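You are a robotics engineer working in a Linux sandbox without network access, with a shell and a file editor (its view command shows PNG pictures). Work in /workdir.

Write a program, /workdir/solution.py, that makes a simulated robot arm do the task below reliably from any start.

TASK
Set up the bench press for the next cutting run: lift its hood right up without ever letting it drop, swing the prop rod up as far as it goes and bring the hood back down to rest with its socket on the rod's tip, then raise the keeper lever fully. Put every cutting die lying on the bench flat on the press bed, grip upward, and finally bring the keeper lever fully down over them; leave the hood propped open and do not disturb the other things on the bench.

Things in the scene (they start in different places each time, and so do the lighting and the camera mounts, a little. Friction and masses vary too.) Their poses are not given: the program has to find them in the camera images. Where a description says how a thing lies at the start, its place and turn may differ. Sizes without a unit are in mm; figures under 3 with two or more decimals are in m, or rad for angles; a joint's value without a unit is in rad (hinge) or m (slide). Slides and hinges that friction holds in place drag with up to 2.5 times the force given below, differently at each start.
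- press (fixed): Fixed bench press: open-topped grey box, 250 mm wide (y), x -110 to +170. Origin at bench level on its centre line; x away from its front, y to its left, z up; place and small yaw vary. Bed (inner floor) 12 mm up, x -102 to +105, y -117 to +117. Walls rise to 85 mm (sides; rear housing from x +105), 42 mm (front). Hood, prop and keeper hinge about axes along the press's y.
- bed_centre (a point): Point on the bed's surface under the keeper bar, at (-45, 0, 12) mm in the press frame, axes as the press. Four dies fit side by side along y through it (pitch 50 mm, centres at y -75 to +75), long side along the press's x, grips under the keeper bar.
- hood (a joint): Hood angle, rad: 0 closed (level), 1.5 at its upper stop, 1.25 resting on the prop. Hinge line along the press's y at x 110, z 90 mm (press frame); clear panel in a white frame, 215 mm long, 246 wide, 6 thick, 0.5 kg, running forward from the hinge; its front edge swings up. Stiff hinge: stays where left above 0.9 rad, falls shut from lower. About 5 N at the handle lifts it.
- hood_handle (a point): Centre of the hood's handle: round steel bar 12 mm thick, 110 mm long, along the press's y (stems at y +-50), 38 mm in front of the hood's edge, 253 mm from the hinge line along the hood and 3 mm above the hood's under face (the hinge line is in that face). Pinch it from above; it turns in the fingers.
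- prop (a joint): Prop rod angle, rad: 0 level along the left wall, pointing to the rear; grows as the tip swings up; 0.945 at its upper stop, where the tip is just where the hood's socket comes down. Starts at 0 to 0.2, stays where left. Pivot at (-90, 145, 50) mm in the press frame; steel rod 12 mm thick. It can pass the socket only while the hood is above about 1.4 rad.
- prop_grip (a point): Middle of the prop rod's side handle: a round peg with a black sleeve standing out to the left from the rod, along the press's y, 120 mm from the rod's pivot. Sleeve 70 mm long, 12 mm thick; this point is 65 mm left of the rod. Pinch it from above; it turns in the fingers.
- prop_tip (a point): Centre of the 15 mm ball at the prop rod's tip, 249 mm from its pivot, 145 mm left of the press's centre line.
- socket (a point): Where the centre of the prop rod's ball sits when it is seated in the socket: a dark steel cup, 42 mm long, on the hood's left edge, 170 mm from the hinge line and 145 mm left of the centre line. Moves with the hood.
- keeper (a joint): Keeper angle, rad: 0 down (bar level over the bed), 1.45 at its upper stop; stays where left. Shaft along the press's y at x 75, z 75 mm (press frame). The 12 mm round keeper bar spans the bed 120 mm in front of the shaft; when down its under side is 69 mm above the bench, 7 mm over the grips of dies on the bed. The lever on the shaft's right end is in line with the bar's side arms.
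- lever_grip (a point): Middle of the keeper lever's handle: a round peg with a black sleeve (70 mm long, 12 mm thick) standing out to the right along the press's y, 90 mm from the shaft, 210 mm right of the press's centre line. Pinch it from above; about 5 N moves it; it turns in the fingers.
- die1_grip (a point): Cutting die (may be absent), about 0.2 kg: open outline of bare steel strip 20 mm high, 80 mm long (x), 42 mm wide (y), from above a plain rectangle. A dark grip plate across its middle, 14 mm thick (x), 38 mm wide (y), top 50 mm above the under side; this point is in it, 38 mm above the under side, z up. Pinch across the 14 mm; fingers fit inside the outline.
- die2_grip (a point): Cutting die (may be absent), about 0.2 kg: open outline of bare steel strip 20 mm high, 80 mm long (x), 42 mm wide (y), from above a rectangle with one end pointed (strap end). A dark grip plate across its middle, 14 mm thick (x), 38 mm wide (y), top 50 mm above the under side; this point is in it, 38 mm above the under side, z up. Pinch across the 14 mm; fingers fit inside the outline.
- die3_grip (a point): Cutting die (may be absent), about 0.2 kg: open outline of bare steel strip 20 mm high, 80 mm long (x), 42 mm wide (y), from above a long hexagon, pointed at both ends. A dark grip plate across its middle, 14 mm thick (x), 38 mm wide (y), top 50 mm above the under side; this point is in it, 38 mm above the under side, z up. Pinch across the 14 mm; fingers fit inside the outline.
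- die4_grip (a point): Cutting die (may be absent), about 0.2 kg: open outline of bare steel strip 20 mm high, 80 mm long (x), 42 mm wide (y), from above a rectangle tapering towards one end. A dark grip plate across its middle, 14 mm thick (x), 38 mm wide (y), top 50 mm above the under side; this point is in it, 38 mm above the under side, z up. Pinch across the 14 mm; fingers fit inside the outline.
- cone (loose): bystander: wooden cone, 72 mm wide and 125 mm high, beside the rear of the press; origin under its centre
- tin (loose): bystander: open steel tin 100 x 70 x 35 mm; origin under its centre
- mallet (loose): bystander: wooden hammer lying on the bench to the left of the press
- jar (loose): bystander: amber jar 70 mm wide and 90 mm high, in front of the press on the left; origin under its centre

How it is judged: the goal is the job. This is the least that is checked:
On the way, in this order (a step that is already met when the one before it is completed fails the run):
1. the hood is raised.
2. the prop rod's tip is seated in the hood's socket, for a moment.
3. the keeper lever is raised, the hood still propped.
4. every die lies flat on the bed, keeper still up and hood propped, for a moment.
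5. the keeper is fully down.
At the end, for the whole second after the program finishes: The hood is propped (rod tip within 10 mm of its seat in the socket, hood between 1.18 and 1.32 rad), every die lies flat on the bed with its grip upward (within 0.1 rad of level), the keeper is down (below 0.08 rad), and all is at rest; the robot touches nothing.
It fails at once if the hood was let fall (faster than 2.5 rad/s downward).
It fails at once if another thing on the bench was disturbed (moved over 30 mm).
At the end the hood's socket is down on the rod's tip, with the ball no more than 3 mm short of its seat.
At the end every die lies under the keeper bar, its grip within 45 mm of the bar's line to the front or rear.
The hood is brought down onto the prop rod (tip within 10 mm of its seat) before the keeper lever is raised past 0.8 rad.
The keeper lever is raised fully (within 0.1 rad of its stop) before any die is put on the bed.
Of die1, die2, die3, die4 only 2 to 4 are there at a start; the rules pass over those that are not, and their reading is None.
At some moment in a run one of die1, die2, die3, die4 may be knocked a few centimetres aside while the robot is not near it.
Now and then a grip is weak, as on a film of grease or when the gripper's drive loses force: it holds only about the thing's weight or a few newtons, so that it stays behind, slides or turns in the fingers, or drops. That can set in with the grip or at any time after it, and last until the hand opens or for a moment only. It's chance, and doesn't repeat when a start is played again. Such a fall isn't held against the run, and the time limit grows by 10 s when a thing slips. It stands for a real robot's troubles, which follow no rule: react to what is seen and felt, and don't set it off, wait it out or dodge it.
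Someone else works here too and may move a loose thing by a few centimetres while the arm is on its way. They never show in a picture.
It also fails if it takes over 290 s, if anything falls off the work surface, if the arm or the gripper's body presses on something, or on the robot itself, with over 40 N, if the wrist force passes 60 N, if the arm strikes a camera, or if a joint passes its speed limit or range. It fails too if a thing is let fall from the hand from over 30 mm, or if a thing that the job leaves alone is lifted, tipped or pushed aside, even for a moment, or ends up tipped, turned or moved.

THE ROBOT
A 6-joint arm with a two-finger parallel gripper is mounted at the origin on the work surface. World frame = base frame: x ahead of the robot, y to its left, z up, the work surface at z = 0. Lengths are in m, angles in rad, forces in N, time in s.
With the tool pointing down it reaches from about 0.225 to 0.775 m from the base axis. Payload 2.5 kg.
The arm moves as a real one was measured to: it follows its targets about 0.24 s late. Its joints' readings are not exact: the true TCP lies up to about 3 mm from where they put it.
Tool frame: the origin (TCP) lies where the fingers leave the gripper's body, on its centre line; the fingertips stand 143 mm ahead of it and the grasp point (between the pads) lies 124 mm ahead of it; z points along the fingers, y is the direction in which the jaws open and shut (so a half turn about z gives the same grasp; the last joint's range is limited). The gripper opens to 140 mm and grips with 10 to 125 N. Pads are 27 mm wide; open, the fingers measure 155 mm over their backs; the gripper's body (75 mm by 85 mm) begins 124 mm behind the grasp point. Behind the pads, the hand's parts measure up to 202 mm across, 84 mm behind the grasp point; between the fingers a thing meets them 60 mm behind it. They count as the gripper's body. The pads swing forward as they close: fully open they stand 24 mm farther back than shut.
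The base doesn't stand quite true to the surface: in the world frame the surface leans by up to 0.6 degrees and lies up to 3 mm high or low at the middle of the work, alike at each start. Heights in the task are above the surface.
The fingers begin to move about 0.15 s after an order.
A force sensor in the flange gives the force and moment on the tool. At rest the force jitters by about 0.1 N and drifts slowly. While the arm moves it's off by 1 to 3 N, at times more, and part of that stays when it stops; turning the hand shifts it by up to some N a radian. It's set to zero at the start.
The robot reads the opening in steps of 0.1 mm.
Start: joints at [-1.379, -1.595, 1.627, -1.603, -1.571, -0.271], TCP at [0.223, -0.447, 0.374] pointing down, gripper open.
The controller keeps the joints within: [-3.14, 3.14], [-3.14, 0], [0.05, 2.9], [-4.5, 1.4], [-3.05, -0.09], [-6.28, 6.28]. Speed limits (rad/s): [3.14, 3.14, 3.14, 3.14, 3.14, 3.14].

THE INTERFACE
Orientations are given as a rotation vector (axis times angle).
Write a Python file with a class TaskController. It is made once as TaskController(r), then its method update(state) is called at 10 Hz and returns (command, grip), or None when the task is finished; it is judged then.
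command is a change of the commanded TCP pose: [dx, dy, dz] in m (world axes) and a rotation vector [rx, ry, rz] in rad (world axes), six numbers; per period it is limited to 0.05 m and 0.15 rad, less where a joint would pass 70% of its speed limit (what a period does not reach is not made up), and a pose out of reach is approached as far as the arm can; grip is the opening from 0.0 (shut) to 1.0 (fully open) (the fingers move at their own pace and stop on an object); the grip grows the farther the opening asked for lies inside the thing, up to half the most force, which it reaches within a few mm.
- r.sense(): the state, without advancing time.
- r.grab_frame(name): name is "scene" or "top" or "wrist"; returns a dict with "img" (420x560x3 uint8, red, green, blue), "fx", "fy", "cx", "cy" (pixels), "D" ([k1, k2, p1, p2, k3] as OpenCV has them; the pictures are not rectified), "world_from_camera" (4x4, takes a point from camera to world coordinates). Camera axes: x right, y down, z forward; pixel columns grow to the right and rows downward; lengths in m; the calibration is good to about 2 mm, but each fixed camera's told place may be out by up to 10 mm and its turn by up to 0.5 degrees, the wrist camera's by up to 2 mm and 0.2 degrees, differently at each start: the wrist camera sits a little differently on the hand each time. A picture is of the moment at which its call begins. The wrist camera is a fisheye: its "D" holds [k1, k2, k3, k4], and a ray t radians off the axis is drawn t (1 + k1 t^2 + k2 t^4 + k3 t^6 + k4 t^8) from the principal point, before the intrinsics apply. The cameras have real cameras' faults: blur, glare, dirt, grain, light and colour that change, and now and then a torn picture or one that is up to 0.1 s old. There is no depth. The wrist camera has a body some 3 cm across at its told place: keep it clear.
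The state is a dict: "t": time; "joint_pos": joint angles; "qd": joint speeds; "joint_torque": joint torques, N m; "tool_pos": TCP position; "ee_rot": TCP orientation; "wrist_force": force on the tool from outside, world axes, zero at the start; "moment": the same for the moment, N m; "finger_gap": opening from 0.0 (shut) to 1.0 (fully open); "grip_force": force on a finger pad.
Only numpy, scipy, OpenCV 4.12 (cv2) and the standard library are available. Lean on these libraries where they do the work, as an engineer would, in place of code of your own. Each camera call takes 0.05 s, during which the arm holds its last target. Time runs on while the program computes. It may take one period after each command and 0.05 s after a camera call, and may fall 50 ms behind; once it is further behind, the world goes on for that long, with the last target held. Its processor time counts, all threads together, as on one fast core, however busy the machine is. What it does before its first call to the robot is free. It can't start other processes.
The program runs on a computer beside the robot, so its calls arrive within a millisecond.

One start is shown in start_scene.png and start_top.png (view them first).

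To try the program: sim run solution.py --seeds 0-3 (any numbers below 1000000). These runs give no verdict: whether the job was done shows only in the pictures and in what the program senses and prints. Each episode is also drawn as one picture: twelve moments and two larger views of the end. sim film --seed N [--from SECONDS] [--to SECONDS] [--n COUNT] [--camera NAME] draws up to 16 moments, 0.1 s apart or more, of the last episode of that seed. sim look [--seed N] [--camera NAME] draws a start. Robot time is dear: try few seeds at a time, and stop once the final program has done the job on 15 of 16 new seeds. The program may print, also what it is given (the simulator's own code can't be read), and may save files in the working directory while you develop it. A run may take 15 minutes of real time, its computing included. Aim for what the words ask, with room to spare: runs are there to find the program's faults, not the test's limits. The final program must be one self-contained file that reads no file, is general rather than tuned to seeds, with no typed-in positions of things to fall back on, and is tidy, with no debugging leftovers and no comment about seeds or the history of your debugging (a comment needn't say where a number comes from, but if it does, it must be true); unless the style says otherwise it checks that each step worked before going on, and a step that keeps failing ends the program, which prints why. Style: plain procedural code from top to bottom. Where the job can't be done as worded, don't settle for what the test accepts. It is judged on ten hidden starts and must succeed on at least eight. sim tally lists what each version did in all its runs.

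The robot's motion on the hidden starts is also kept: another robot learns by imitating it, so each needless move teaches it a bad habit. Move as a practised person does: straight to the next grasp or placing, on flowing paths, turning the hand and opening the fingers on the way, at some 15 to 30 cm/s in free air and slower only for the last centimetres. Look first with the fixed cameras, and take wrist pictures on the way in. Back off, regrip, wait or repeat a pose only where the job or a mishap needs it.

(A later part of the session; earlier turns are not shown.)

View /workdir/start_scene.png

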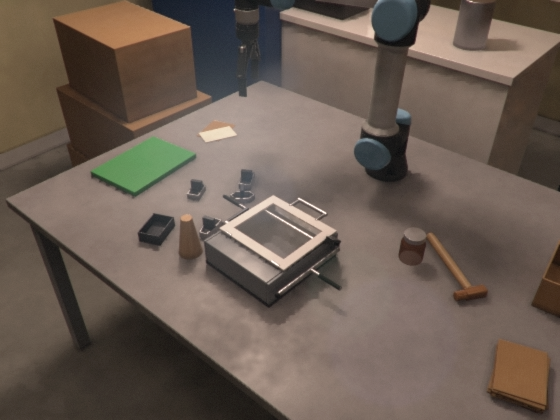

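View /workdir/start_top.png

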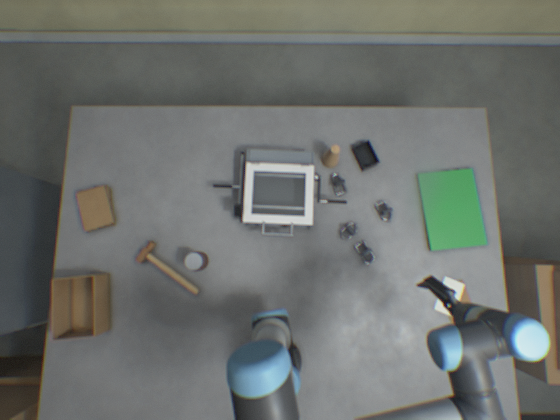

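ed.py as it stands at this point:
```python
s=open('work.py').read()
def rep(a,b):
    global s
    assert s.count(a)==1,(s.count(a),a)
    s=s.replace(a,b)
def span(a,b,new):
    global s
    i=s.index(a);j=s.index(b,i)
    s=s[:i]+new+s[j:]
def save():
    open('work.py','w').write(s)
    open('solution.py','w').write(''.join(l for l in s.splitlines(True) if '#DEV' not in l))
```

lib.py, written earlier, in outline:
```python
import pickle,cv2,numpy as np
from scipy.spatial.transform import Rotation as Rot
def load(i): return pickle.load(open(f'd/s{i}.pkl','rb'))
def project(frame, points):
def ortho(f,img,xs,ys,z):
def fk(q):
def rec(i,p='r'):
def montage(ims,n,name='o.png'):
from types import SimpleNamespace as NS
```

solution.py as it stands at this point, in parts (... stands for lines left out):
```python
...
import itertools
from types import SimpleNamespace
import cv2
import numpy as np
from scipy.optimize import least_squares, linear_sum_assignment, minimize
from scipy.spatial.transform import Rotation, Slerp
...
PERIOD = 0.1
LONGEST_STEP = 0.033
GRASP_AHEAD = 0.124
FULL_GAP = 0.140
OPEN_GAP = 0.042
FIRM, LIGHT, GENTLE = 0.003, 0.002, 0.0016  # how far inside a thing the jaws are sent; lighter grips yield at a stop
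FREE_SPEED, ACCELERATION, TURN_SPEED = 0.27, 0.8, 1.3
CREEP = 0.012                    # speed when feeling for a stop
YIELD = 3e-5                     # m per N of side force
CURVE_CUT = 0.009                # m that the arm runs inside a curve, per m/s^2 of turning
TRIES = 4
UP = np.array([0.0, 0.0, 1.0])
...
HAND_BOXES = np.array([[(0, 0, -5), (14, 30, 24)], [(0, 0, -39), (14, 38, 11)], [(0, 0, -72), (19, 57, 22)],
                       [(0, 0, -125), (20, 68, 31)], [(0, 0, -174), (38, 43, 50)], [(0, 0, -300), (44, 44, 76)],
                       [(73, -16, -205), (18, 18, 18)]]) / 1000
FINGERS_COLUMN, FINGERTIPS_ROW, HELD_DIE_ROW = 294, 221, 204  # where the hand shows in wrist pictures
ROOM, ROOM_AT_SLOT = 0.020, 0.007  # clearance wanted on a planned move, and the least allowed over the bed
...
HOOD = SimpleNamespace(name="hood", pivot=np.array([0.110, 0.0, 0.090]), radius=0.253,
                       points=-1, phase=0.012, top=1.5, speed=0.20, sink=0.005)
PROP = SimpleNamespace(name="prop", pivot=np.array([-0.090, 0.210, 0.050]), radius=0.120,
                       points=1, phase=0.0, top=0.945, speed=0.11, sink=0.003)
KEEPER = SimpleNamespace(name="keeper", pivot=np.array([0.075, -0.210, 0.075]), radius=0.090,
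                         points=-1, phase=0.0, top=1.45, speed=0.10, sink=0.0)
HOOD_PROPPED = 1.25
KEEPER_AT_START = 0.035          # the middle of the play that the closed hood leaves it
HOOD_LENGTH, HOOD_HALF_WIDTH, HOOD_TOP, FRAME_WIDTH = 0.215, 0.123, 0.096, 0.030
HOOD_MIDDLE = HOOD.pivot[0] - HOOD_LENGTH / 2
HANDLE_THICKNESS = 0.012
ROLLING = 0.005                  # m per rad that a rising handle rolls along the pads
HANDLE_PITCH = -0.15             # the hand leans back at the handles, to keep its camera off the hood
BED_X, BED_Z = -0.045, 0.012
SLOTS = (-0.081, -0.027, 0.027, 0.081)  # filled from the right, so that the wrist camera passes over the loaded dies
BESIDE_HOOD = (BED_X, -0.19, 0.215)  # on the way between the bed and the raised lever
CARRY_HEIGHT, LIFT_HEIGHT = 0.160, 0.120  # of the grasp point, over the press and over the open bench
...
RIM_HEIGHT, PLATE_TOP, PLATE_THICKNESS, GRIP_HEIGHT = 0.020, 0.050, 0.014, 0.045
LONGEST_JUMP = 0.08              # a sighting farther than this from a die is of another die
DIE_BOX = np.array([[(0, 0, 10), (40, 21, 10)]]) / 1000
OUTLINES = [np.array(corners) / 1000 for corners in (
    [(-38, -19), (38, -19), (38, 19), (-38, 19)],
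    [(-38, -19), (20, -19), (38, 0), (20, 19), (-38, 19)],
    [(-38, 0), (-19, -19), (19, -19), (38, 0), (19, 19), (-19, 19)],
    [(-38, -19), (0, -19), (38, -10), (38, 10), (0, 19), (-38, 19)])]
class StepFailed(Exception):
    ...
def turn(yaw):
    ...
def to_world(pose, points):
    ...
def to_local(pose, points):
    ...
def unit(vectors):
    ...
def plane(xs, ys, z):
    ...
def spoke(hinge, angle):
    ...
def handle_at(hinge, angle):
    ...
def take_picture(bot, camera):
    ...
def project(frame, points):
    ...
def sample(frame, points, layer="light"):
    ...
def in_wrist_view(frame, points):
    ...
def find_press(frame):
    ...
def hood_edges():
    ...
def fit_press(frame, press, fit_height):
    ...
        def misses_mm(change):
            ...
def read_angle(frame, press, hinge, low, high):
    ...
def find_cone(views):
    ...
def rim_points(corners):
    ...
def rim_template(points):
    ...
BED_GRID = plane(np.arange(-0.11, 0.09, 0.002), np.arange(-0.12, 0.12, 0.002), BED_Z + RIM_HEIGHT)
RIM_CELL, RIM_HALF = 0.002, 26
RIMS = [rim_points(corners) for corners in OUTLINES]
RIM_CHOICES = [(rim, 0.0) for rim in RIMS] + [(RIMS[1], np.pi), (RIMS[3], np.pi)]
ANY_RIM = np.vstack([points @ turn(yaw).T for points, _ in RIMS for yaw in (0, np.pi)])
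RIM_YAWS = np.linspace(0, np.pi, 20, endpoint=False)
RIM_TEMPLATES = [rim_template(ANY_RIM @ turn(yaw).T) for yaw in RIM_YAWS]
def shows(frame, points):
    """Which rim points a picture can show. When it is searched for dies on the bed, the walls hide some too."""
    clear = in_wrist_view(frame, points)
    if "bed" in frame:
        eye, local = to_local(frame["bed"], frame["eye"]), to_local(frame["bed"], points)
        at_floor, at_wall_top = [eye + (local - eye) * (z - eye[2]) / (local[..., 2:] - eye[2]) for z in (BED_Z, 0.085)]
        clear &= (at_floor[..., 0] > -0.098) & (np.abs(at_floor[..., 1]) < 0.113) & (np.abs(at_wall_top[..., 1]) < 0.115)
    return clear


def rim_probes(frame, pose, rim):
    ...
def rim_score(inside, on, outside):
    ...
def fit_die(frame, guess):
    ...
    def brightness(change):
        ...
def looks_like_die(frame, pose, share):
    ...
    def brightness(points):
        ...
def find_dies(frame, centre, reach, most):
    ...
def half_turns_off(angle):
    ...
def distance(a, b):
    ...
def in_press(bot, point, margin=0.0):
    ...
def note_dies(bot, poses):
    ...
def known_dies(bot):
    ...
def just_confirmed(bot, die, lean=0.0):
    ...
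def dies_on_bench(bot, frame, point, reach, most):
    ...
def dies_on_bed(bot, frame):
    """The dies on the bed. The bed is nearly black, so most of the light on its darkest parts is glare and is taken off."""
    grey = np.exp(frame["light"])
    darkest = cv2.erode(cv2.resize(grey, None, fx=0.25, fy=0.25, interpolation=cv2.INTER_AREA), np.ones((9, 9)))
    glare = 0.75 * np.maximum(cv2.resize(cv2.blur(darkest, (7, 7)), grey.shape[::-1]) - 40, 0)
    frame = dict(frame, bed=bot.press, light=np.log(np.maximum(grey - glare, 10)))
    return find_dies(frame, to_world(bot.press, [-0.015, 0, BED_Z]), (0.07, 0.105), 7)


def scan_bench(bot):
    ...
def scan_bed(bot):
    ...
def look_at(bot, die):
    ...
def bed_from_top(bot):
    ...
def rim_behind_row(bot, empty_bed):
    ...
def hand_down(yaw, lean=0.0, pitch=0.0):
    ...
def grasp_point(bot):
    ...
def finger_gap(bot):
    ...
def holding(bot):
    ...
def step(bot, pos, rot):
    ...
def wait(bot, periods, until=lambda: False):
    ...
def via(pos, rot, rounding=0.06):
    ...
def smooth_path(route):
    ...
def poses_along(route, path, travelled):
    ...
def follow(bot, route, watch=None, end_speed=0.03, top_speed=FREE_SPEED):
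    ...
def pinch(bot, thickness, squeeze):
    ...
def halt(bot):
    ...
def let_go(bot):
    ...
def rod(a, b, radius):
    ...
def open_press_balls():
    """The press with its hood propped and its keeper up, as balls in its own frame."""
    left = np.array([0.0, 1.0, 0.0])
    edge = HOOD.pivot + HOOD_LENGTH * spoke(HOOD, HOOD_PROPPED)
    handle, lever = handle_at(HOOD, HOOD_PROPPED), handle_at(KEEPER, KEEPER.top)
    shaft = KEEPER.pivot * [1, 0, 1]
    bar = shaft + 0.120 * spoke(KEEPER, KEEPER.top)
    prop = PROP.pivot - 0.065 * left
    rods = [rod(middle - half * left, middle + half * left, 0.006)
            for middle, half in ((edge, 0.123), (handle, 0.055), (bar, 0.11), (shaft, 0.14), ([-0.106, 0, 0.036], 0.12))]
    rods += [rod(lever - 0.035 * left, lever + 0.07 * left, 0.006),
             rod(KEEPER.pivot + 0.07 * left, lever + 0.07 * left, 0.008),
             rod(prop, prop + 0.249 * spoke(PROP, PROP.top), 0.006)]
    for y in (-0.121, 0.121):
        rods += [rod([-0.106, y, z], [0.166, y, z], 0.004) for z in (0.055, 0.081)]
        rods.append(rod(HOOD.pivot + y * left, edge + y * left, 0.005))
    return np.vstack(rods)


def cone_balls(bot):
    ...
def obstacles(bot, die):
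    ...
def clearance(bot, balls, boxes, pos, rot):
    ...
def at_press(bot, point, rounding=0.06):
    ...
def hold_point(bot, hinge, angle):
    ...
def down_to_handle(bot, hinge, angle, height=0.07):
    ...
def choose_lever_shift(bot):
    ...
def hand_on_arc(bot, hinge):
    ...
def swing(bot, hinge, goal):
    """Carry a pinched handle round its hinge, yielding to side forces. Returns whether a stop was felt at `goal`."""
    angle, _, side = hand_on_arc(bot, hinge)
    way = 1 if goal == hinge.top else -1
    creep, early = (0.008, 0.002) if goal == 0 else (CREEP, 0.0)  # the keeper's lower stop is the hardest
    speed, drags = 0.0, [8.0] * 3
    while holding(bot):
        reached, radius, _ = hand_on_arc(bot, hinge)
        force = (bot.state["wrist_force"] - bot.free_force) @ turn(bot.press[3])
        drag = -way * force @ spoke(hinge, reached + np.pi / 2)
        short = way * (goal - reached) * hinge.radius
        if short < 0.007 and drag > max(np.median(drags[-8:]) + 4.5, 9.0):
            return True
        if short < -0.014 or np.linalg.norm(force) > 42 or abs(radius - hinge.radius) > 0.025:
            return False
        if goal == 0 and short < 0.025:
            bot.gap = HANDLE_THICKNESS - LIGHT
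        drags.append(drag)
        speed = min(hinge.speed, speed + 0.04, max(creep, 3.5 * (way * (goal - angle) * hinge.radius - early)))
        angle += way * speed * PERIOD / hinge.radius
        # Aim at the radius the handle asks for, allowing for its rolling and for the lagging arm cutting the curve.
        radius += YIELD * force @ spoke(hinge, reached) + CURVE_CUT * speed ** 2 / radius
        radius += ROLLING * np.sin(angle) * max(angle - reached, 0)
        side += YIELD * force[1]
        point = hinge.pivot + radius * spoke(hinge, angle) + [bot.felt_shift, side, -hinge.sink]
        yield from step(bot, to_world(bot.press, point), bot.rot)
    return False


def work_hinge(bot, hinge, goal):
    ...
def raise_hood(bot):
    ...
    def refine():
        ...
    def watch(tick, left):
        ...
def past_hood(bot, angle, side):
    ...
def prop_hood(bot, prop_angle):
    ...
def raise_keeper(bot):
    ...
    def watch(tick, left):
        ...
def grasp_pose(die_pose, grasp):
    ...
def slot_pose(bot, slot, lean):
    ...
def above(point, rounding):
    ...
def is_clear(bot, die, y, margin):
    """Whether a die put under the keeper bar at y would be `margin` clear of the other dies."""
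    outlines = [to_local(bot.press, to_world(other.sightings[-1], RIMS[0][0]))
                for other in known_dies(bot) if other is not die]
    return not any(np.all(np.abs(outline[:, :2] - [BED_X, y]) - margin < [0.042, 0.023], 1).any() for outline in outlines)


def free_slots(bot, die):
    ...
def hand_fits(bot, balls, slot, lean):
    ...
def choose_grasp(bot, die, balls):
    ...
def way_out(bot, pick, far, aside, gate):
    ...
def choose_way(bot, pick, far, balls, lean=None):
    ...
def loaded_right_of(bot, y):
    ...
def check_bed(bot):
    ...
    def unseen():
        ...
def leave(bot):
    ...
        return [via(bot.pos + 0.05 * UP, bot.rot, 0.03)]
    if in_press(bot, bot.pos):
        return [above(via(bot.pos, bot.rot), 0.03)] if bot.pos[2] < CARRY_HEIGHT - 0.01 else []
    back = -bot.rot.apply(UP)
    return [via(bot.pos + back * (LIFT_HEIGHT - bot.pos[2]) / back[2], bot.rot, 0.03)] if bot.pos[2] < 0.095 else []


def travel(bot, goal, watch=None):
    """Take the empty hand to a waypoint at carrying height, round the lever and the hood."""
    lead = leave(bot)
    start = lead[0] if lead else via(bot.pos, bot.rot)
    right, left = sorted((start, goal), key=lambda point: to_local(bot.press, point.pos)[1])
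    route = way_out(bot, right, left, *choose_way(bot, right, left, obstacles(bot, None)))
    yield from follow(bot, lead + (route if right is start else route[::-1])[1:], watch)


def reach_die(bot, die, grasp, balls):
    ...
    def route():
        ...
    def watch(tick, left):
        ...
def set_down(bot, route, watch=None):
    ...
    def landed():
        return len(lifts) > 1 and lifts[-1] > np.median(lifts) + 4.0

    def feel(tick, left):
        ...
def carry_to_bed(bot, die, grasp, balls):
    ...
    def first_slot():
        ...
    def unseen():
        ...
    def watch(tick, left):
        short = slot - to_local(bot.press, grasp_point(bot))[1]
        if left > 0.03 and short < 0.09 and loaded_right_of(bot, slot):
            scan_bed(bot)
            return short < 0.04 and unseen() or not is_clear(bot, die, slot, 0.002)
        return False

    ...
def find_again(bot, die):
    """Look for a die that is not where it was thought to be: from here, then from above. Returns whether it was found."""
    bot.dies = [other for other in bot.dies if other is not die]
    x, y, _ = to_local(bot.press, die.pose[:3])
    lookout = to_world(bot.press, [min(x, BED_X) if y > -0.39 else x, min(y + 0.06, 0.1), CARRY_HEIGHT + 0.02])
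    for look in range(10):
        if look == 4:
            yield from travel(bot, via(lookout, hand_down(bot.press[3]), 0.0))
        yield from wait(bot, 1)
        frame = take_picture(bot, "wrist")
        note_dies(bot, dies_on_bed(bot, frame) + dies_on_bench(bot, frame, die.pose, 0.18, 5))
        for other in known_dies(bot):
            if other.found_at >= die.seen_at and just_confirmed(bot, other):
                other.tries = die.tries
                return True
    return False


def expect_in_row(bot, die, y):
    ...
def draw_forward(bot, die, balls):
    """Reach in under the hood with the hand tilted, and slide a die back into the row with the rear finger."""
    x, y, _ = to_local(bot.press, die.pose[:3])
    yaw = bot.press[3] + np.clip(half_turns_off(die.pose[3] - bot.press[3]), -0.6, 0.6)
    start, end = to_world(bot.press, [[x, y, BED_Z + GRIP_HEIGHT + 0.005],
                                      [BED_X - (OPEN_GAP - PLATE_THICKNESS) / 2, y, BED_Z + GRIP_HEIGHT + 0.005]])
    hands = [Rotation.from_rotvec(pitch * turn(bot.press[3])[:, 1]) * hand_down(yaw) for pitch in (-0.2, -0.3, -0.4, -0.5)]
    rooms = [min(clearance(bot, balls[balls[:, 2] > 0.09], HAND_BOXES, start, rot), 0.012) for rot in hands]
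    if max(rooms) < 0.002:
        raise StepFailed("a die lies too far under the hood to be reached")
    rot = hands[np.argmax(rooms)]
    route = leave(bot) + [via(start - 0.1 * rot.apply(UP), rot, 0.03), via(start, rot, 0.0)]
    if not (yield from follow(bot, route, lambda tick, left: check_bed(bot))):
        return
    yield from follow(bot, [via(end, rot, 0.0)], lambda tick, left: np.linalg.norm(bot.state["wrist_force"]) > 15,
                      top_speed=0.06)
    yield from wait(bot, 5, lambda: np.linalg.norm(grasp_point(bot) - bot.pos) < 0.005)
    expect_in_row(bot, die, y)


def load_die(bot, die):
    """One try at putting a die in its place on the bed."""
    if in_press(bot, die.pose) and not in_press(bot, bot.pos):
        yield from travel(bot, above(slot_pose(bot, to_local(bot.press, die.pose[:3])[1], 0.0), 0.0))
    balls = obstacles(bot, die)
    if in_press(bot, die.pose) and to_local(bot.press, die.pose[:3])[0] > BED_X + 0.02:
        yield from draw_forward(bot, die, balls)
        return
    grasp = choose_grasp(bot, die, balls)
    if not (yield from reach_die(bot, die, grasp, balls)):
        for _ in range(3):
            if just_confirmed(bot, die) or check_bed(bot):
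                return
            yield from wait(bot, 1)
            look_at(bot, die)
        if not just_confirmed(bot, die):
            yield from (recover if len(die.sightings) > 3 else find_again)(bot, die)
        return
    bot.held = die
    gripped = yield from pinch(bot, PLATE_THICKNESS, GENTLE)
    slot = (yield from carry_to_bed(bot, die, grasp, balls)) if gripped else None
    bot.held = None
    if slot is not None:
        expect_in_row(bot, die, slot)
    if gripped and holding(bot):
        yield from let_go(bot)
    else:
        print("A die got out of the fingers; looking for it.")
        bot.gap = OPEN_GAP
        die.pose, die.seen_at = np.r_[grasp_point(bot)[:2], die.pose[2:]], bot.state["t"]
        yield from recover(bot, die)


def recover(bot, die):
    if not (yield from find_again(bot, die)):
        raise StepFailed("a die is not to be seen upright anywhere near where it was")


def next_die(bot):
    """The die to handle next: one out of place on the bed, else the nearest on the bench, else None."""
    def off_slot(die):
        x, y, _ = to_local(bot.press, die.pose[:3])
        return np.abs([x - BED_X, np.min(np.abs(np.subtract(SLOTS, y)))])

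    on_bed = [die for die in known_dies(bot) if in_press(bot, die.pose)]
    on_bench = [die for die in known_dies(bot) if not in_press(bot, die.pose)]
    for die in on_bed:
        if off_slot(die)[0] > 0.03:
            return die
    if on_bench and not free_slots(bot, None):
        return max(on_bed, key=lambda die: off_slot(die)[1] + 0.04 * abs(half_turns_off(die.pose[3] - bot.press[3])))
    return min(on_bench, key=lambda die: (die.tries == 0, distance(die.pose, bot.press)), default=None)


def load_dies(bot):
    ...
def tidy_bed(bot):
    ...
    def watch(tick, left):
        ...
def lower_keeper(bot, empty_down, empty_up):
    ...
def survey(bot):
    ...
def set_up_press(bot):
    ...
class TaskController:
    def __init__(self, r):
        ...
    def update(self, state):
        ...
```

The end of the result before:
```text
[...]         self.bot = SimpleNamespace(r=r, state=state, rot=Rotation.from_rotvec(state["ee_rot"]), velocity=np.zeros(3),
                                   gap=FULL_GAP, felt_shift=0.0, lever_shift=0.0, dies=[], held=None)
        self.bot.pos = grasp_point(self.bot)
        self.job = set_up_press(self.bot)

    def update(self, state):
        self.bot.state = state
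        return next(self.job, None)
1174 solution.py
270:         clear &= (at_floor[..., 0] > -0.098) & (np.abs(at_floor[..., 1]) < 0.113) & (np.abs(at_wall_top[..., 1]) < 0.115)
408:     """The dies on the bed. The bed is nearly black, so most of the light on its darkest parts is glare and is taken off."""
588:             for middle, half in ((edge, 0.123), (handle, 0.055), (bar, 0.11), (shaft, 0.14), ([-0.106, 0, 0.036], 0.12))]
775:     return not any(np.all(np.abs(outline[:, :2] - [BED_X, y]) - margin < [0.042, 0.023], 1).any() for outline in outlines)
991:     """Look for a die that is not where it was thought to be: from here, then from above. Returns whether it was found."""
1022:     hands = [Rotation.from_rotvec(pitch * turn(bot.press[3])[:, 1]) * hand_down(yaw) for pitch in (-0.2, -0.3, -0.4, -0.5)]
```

```bash
cd /workdir; python3 - <<'E'
from ed import *
rep("        return len(lifts) > 1 and lifts[-1] > np.median(lifts) + 4.0\n","        height = grasp_point(bot)[2] - place.pos[2]\n        return height < 0.027 and len(lifts) > 1 and lifts[-1] > np.median(lifts) + (4.0 if height < 0.008 else 6.0)\n")
rep("short < 0.04 and unseen()","short < 0.024 and unseen()")
rep("if left > 0.03 and short < 0.09","if left > 0.02 and short < 0.08")
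rep('''        if short < 0.007 and drag > max(np.median(drags[-8:]) + 4.5, 9.0):
            return True
        if short < -0.014 or np.linalg''','''        rise = drag - max(np.median(drags[-8:]), 4.5)
        if short < 0.004 and rise > 4.5 or short < 0.008 and rise > 9:
            return True
        if short < -0.014 or rise > 22 or np.linalg''')
rep("def travel(bot, goal, watch=None):","def travel(bot, goal):");rep("route[::-1])[1:], watch)","route[::-1])[1:])")
rep("# the middle of the play","# about the middle of the play")
rep("    if on_bench and not free_slots","    if len(on_bed) == len(SLOTS):\n        return None\n    if on_bench and not free_slots")
rep("(np.abs(at_floor[..., 1]) < 0.113) & (np.abs(at_wall_top[..., 1]) < 0.115)","(np.abs(at_floor[..., 1]) < 0.113)\n        clear &= np.abs(at_wall_top[..., 1]) < 0.115")
rep("The dies on the bed. The bed is nearly black, so most of the light on its darkest parts is glare and is taken off.","The dies on the bed. The bed is dark, so most of the light on its darkest parts is taken off as glare.")
rep('''    rods = [rod(middle - half * left, middle + half * left, 0.006)
''','''    front_wall = np.array([-0.106, 0, 0.036])
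    rods = [rod(middle - half * left, middle + half * left, 0.006)
''');rep("([-0.106, 0, 0.036], 0.12)","(front_wall, 0.12)")
rep("[0.042, 0.023], 1).any() for outline","[0.042, 0.023], 1).any()\n                   for outline")
rep("Look for a die that is not where it was thought to be: from here, then from above. Returns whether it was found.","Look for a die that has gone astray: from here, then from above. Returns whether it was found.")
rep("* hand_down(yaw) for pitch","* hand_down(yaw)\n             for pitch")
rep('''        if not just_confirmed(bot, die):
            yield from (recover if len(die.sightings) > 3 else find_again)(bot, die)
''','''        if just_confirmed(bot, die):
            return
        if len(die.sightings) > 3:
            yield from recover(bot, die)
        else:
            yield from find_again(bot, die)  # seen so seldom that it may never have been there
''')
rep("def recover(bot, die):\n",'def recover(bot, die):\n    """Find a die again, or give the job up."""\n')
rep('''    while holding(bot):
        reached''','''    for _ in range(150):
        if not holding(bot):
            break
        reached''')
save()
E
grep -n "DEV\|seed" solution.py; python3 -c "import solution"; time sim run solution.py --seeds 100-115 | tee fin1.txt | grep -v drawn
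cat > end.py <<'E'
from lib import *
import re,sys
ims=[]
for s,p in re.findall(r'seed (\d+) drawn, picture: (\S+)',open(sys.argv[1]).read()):
    im=cv2.imread(p)[800:1010,770:1070,::-1]
    ims.append(cv2.putText(cv2.resize(im,None,fx=1.65,fy=1.65,interpolation=cv2.INTER_CUBIC),s,(5,20),0,.7,(255,255,0),2))
montage(ims,4)
E
python3 end.py fin1.txt; sim tally | tail -2
```

View /workdir/o.png

```text
seed 100: ran (54.45 s, 0.05 s of it while the program computed)
  peaks (forces smoothed over 0.04 s; joint_speed as a share of its limit): {'wrist_N': 28.55, 'joint_speed': 0.45}; upsets: ['die3 knocked at 8.4 s']
  printed:
    A die got out of the fingers; looking for it.
    The press is set up with 3 dies.
seed 101: ran (59.15 s)
  peaks (forces smoothed over 0.04 s; joint_speed as a share of its limit): {'wrist_N': 32.06, 'joint_speed': 0.38}; upsets: ['die1 knocked at 37.2 s']
  printed:
    The press is set up with 4 dies.
seed 102: ran (52.0 s)
  peaks (forces smoothed over 0.04 s; joint_speed as a share of its limit): {'wrist_N': 31.97, 'joint_speed': 0.42}; upsets: ['die3 knocked at 11.2 s', 'die2 was moved 26 mm at 19.6 s']
  printed:
    The press is set up with 3 dies.
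seed 103: ran (62.6 s)
  peaks (forces smoothed over 0.04 s; joint_speed as a share of its limit): {'wrist_N': 31.51, 'joint_speed': 0.55}; upsets: ['die1 was moved 18 mm at 0.6 s', 'die3 knocked at 24.1 s']
  printed:
    The press is set up with 4 dies.
seed 104: ran (43.85 s)
  peaks (forces smoothed over 0.04 s; joint_speed as a share of its limit): {'wrist_N': 26.81, 'joint_speed': 0.34}; upsets: ['die1 knocked at 30.0 s']
  printed:
    The press is set up with 2 dies.
seed 105: ran (45.7 s)
  peaks (forces smoothed over 0.04 s; joint_speed as a share of its limit): {'wrist_N': 32.67, 'joint_speed': 0.34}; upsets: ['die1 was moved 29 mm at 25.3 s', 'die1 knocked at 30.1 s']
  printed:
    The press is set up with 2 dies.
seed 106: ran (42.7 s, 0.05 s of it while the program computed)
  peaks (forces smoothed over 0.04 s; joint_speed as a share of its limit): {'wrist_N': 33.04, 'joint_speed': 0.32}
  printed:
    The press is set up with 2 dies.
seed 107: ran (65.2 s)
  peaks (forces smoothed over 0.04 s; joint_speed as a share of its limit): {'wrist_N': 33.58, 'joint_speed': 0.48}; upsets: ['die2 knocked at 52.9 s']
  printed:
    A die got out of the fingers; looking for it.
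    The press is set up with 4 dies.
seed 108: ran (61.45 s)
  peaks (forces smoothed over 0.04 s; joint_speed as a share of its limit): {'wrist_N': 34.62, 'joint_speed': 0.5}; upsets: ['die1 was moved 27 mm at 18.9 s', 'die2 knocked at 55.7 s']
  printed:
    The press is set up with 4 dies.
seed 109: ran (47.3 s)
  peaks (forces smoothed over 0.04 s; joint_speed as a share of its limit): {'wrist_N': 33.77, 'joint_speed': 0.36}
  printed:
    The press is set up with 2 dies.
seed 110: ran (55.85 s)
  peaks (forces smoothed over 0.04 s; joint_speed as a share of its limit): {'wrist_N': 30.72, 'joint_speed': 0.39}; upsets: ['die3 knocked at 50.4 s']
  printed:
    The press is set up with 3 dies.
seed 111: ran (61.95 s)
  peaks (forces smoothed over 0.04 s; joint_speed as a share of its limit): {'wrist_N': 25.13, 'joint_speed': 0.35}; upsets: ['die1 knocked at 13.3 s']
  printed:
    A die got out of the fingers; looking for it.
    The press is set up with 4 dies.
seed 112: ran (51.25 s)
  peaks (forces smoothed over 0.04 s; joint_speed as a share of its limit): {'wrist_N': 33.0, 'joint_speed': 0.46}
  printed:
    The press is set up with 3 dies.
seed 113: ran (44.15 s)
  peaks (forces smoothed over 0.04 s; joint_speed as a share of its limit): {'wrist_N': 37.63, 'joint_speed': 0.31}
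  printed:
    The press is set up with 2 dies.
seed 114: ran (46.2 s)
  peaks (forces smoothed over 0.04 s; joint_speed as a share of its limit): {'wrist_N': 34.77, 'joint_speed': 0.41}; upsets: ['die2 knocked at 9.2 s']
  printed:
    The press is set up with 2 dies.
seed 115: ran (56.75 s)
  peaks (forces smoothed over 0.04 s; joint_speed as a share of its limit): {'wrist_N': 35.24, 'joint_speed': 0.32}; upsets: ['die1 knocked at 37.8 s']
  printed:
    A die got out of the fingers; looking for it.
    The loaded dies are not as they were left; looking over the bed.
    The press is set up with 3 dies.
16 run
version 14, dev.py: 2 runs, on seeds 14-15; peak wrist force 36 N, highest fall 75 mm, largest shift of a thing to be left alone 0 mm
version 15, solution.py as it stands: 16 runs, on seeds 100-115; peak wrist force 38 N, highest fall 0 mm, largest shift of a thing to be left alone 0 mm

real	7m26.926s
user	0m0.044s
sys	0m0.014s
```

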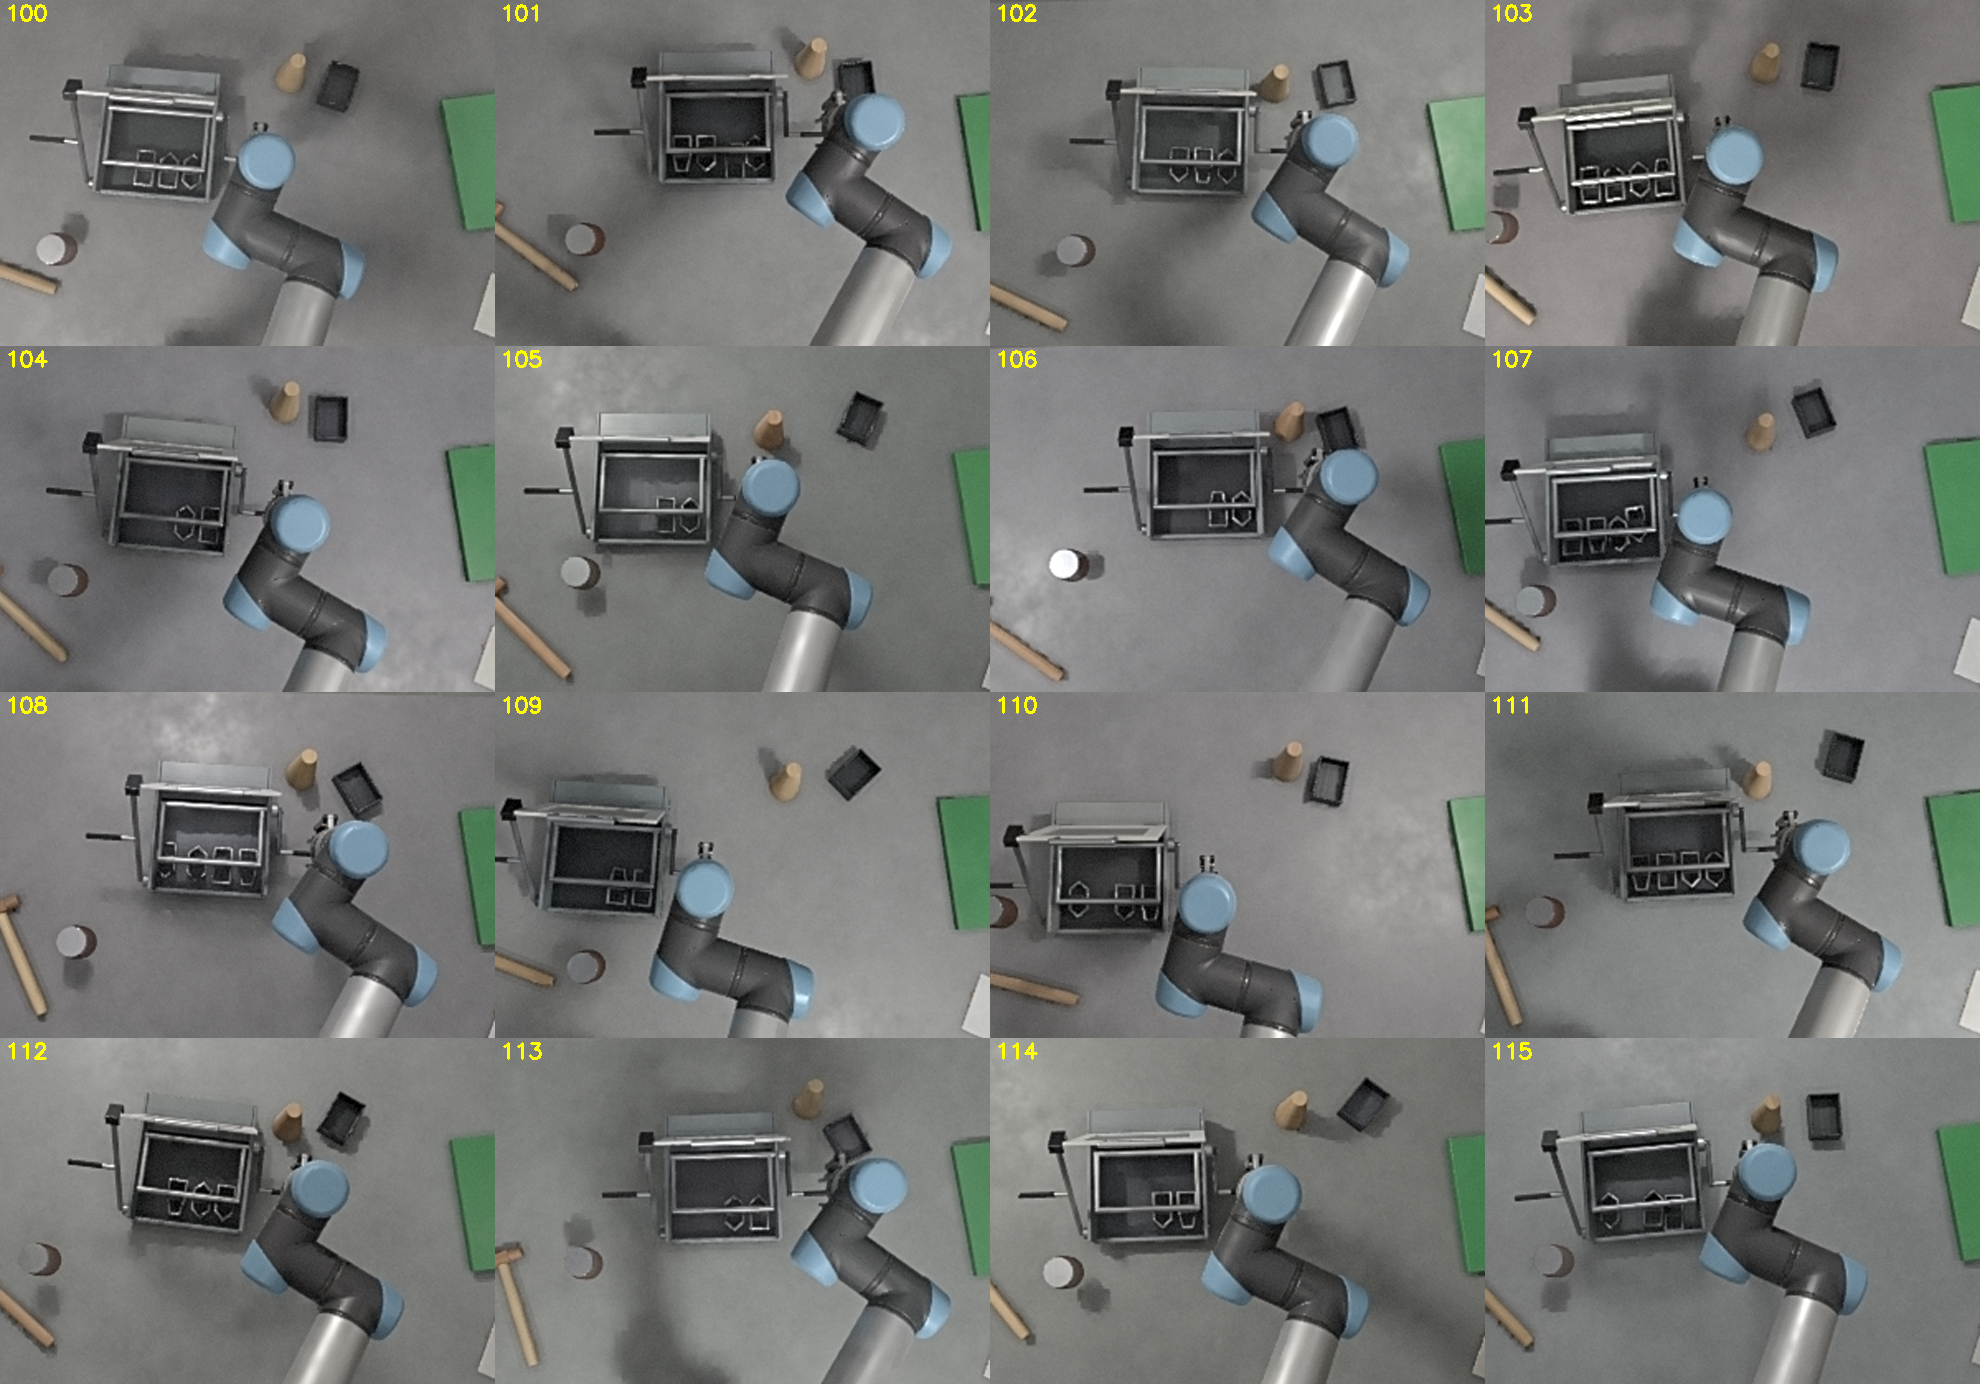

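```bash
cd /workdir && cat end.py; head -5 fin1.txt; grep -n "def montage" -A14 lib.py; sim look --seed 100 --camera top; sim tally | tail -5; grep -nE "DEV|seed|open\(|imwrite" solution.py | head
```

```text
from lib import *
import re,sys
ims=[]
for s,p in re.findall(r'seed (\d+) drawn, picture: (\S+)',open(sys.argv[1]).read()):
    im=cv2.imread(p)[800:1010,770:1070,::-1]
    ims.append(cv2.putText(cv2.resize(im,None,fx=1.65,fy=1.65,interpolation=cv2.INTER_CUBIC),s,(5,20),0,.7,(255,255,0),2))
montage(ims,4)
seed 100: ran (54.45 s, 0.05 s of it while the program computed)
  peaks (forces smoothed over 0.04 s; joint_speed as a share of its limit): {'wrist_N': 28.55, 'joint_speed': 0.45}; upsets: ['die3 knocked at 8.4 s']
  printed:
    A die got out of the fingers; looking for it.
    The press is set up with 3 dies.
38:def montage(ims,n,name='o.png'):
39-    ims=list(ims)
40-    while len(ims)%n: ims.append(ims[0]*0)
41-    cv2.imwrite(name,np.vstack([np.hstack(ims[i:i+n]) for i in range(0,len(ims),n)])[...,::-1])
42-from types import SimpleNamespace as NS
43-def prep(f):
44-    import work as part1
45-    return part1.take_picture(NS(held=None,r=NS(grab_frame=lambda n:f)),'')
picture: /workdir/pics/look_2.png
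version 11, dev.py: 2 runs, on seeds 13-14; peak wrist force 35 N, highest fall 76 mm, largest shift of a thing to be left alone 0 mm
version 12, dev.py: 12 runs, on seeds 20-31; peak wrist force 58 N, highest fall 4 mm, largest shift of a thing to be left alone 0 mm
version 13, dev.py: 4 runs, on seeds 21,24,28,31; peak wrist force 33 N, highest fall 0 mm, largest shift of a thing to be left alone 0 mm
version 14, dev.py: 2 runs, on seeds 14-15; peak wrist force 36 N, highest fall 75 mm, largest shift of a thing to be left alone 0 mm
version 15, solution.py as it stands: 16 runs, on seeds 100-115; peak wrist force 38 N, highest fall 0 mm, largest shift of a thing to be left alone 0 mm
```

```bash
cd /workdir && for s in $(seq 100 115); do p=$(sim look --seed $s --camera top | awk '{print $2}'); cp $p /tmp/st_$s.png; done; python3 -c "
from lib import *
ims=[]
for s in range(100,116):
    im=cv2.imread(f'/tmp/st_{s}.png')[...,::-1]
    im=cv2.resize(im,(480,360),interpolation=cv2.INTER_AREA)
    ims.append(cv2.putText(im,str(s),(5,20),0,.7,(255,255,0),2))
montage(ims,4)"
```

View /workdir/o.png

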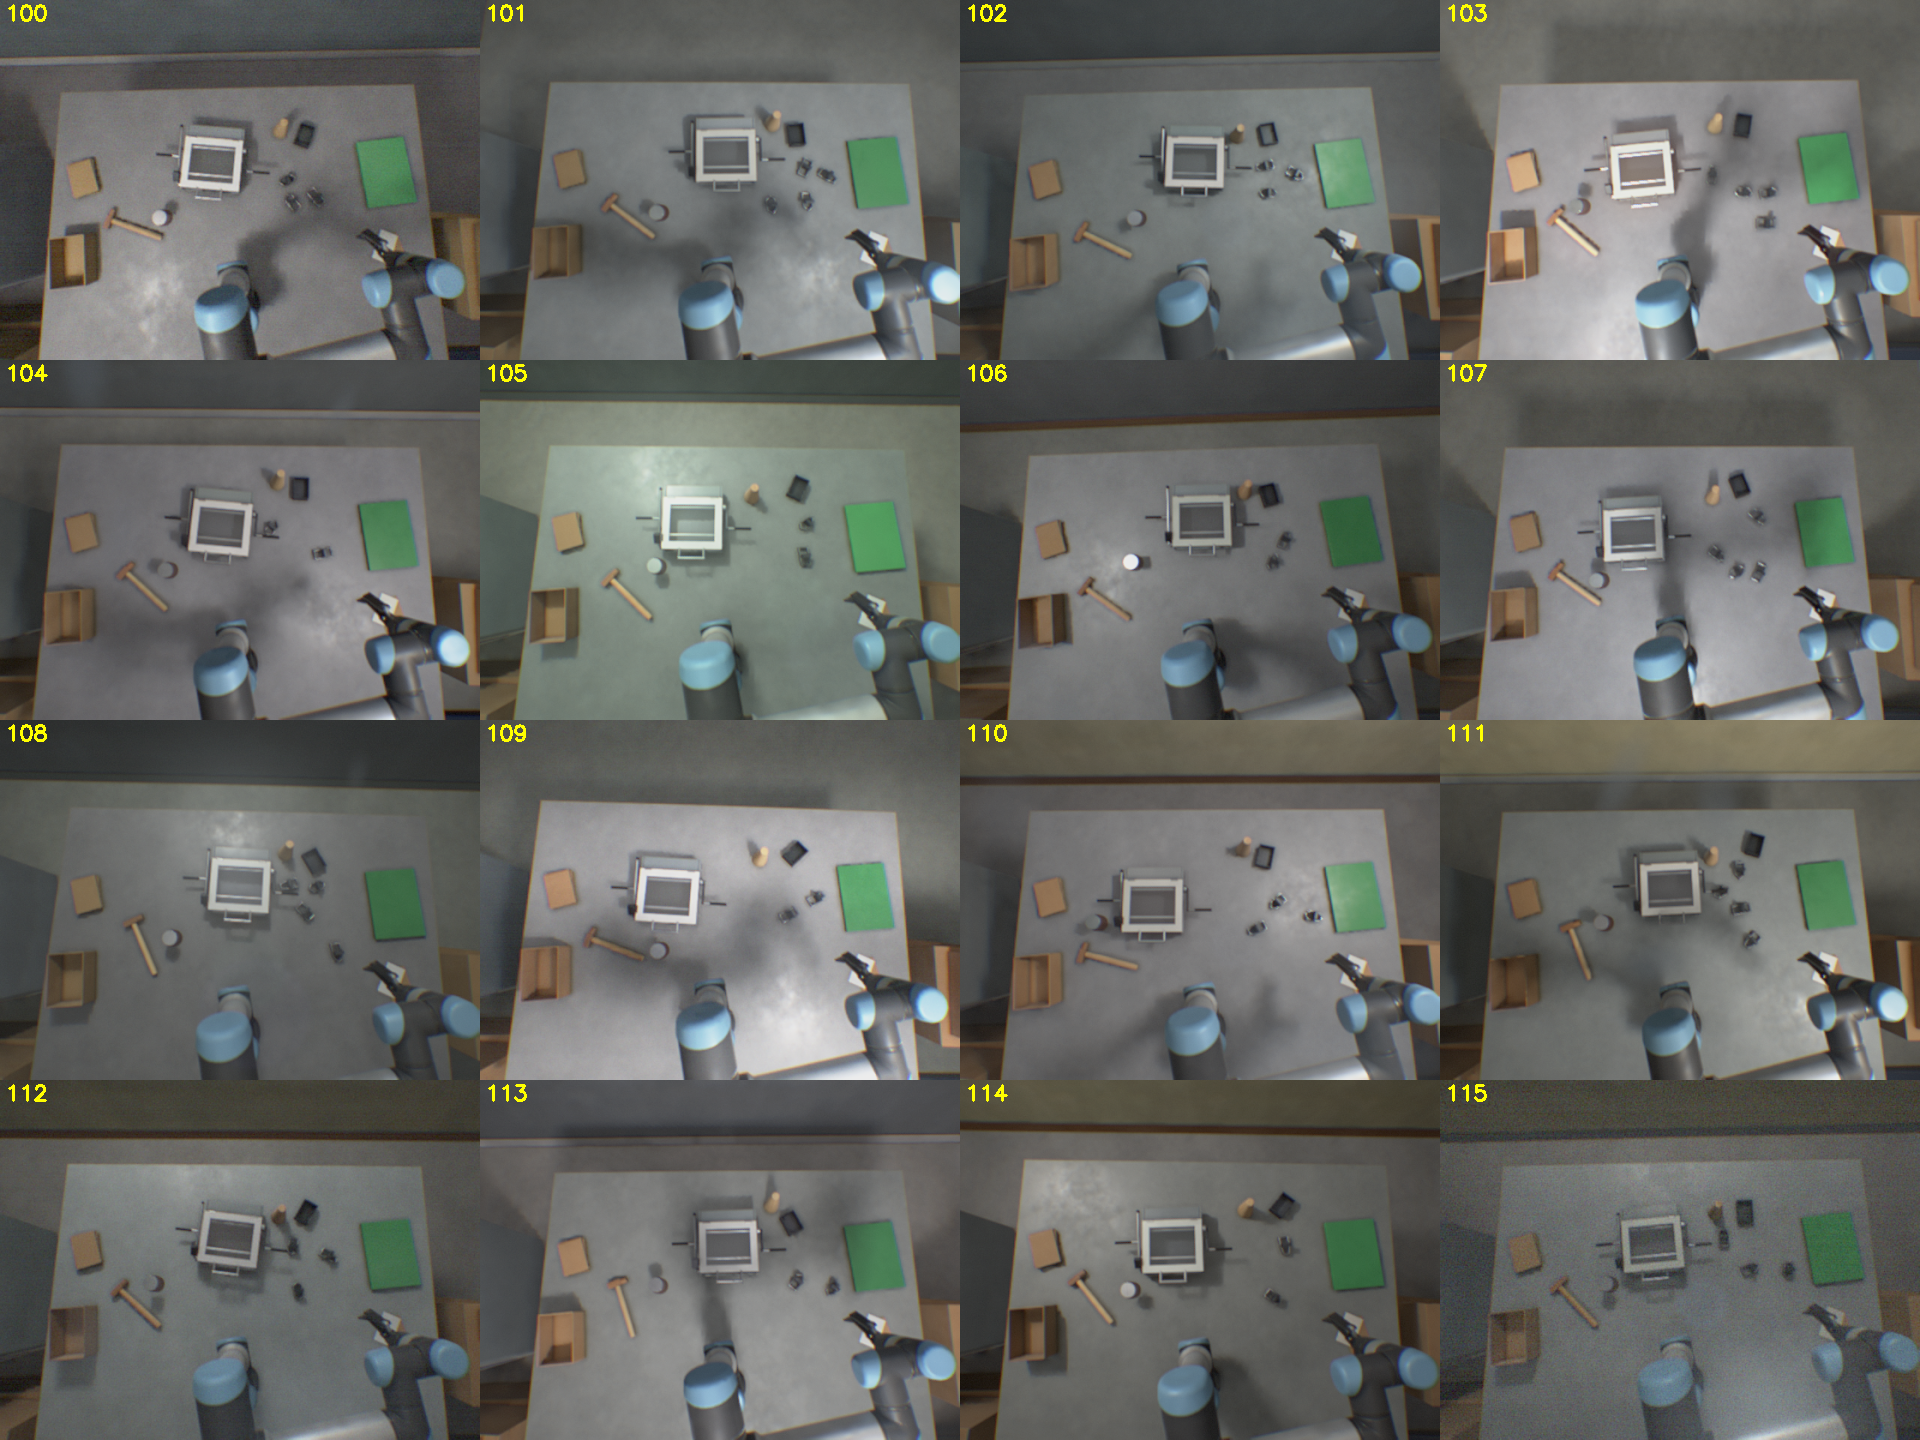

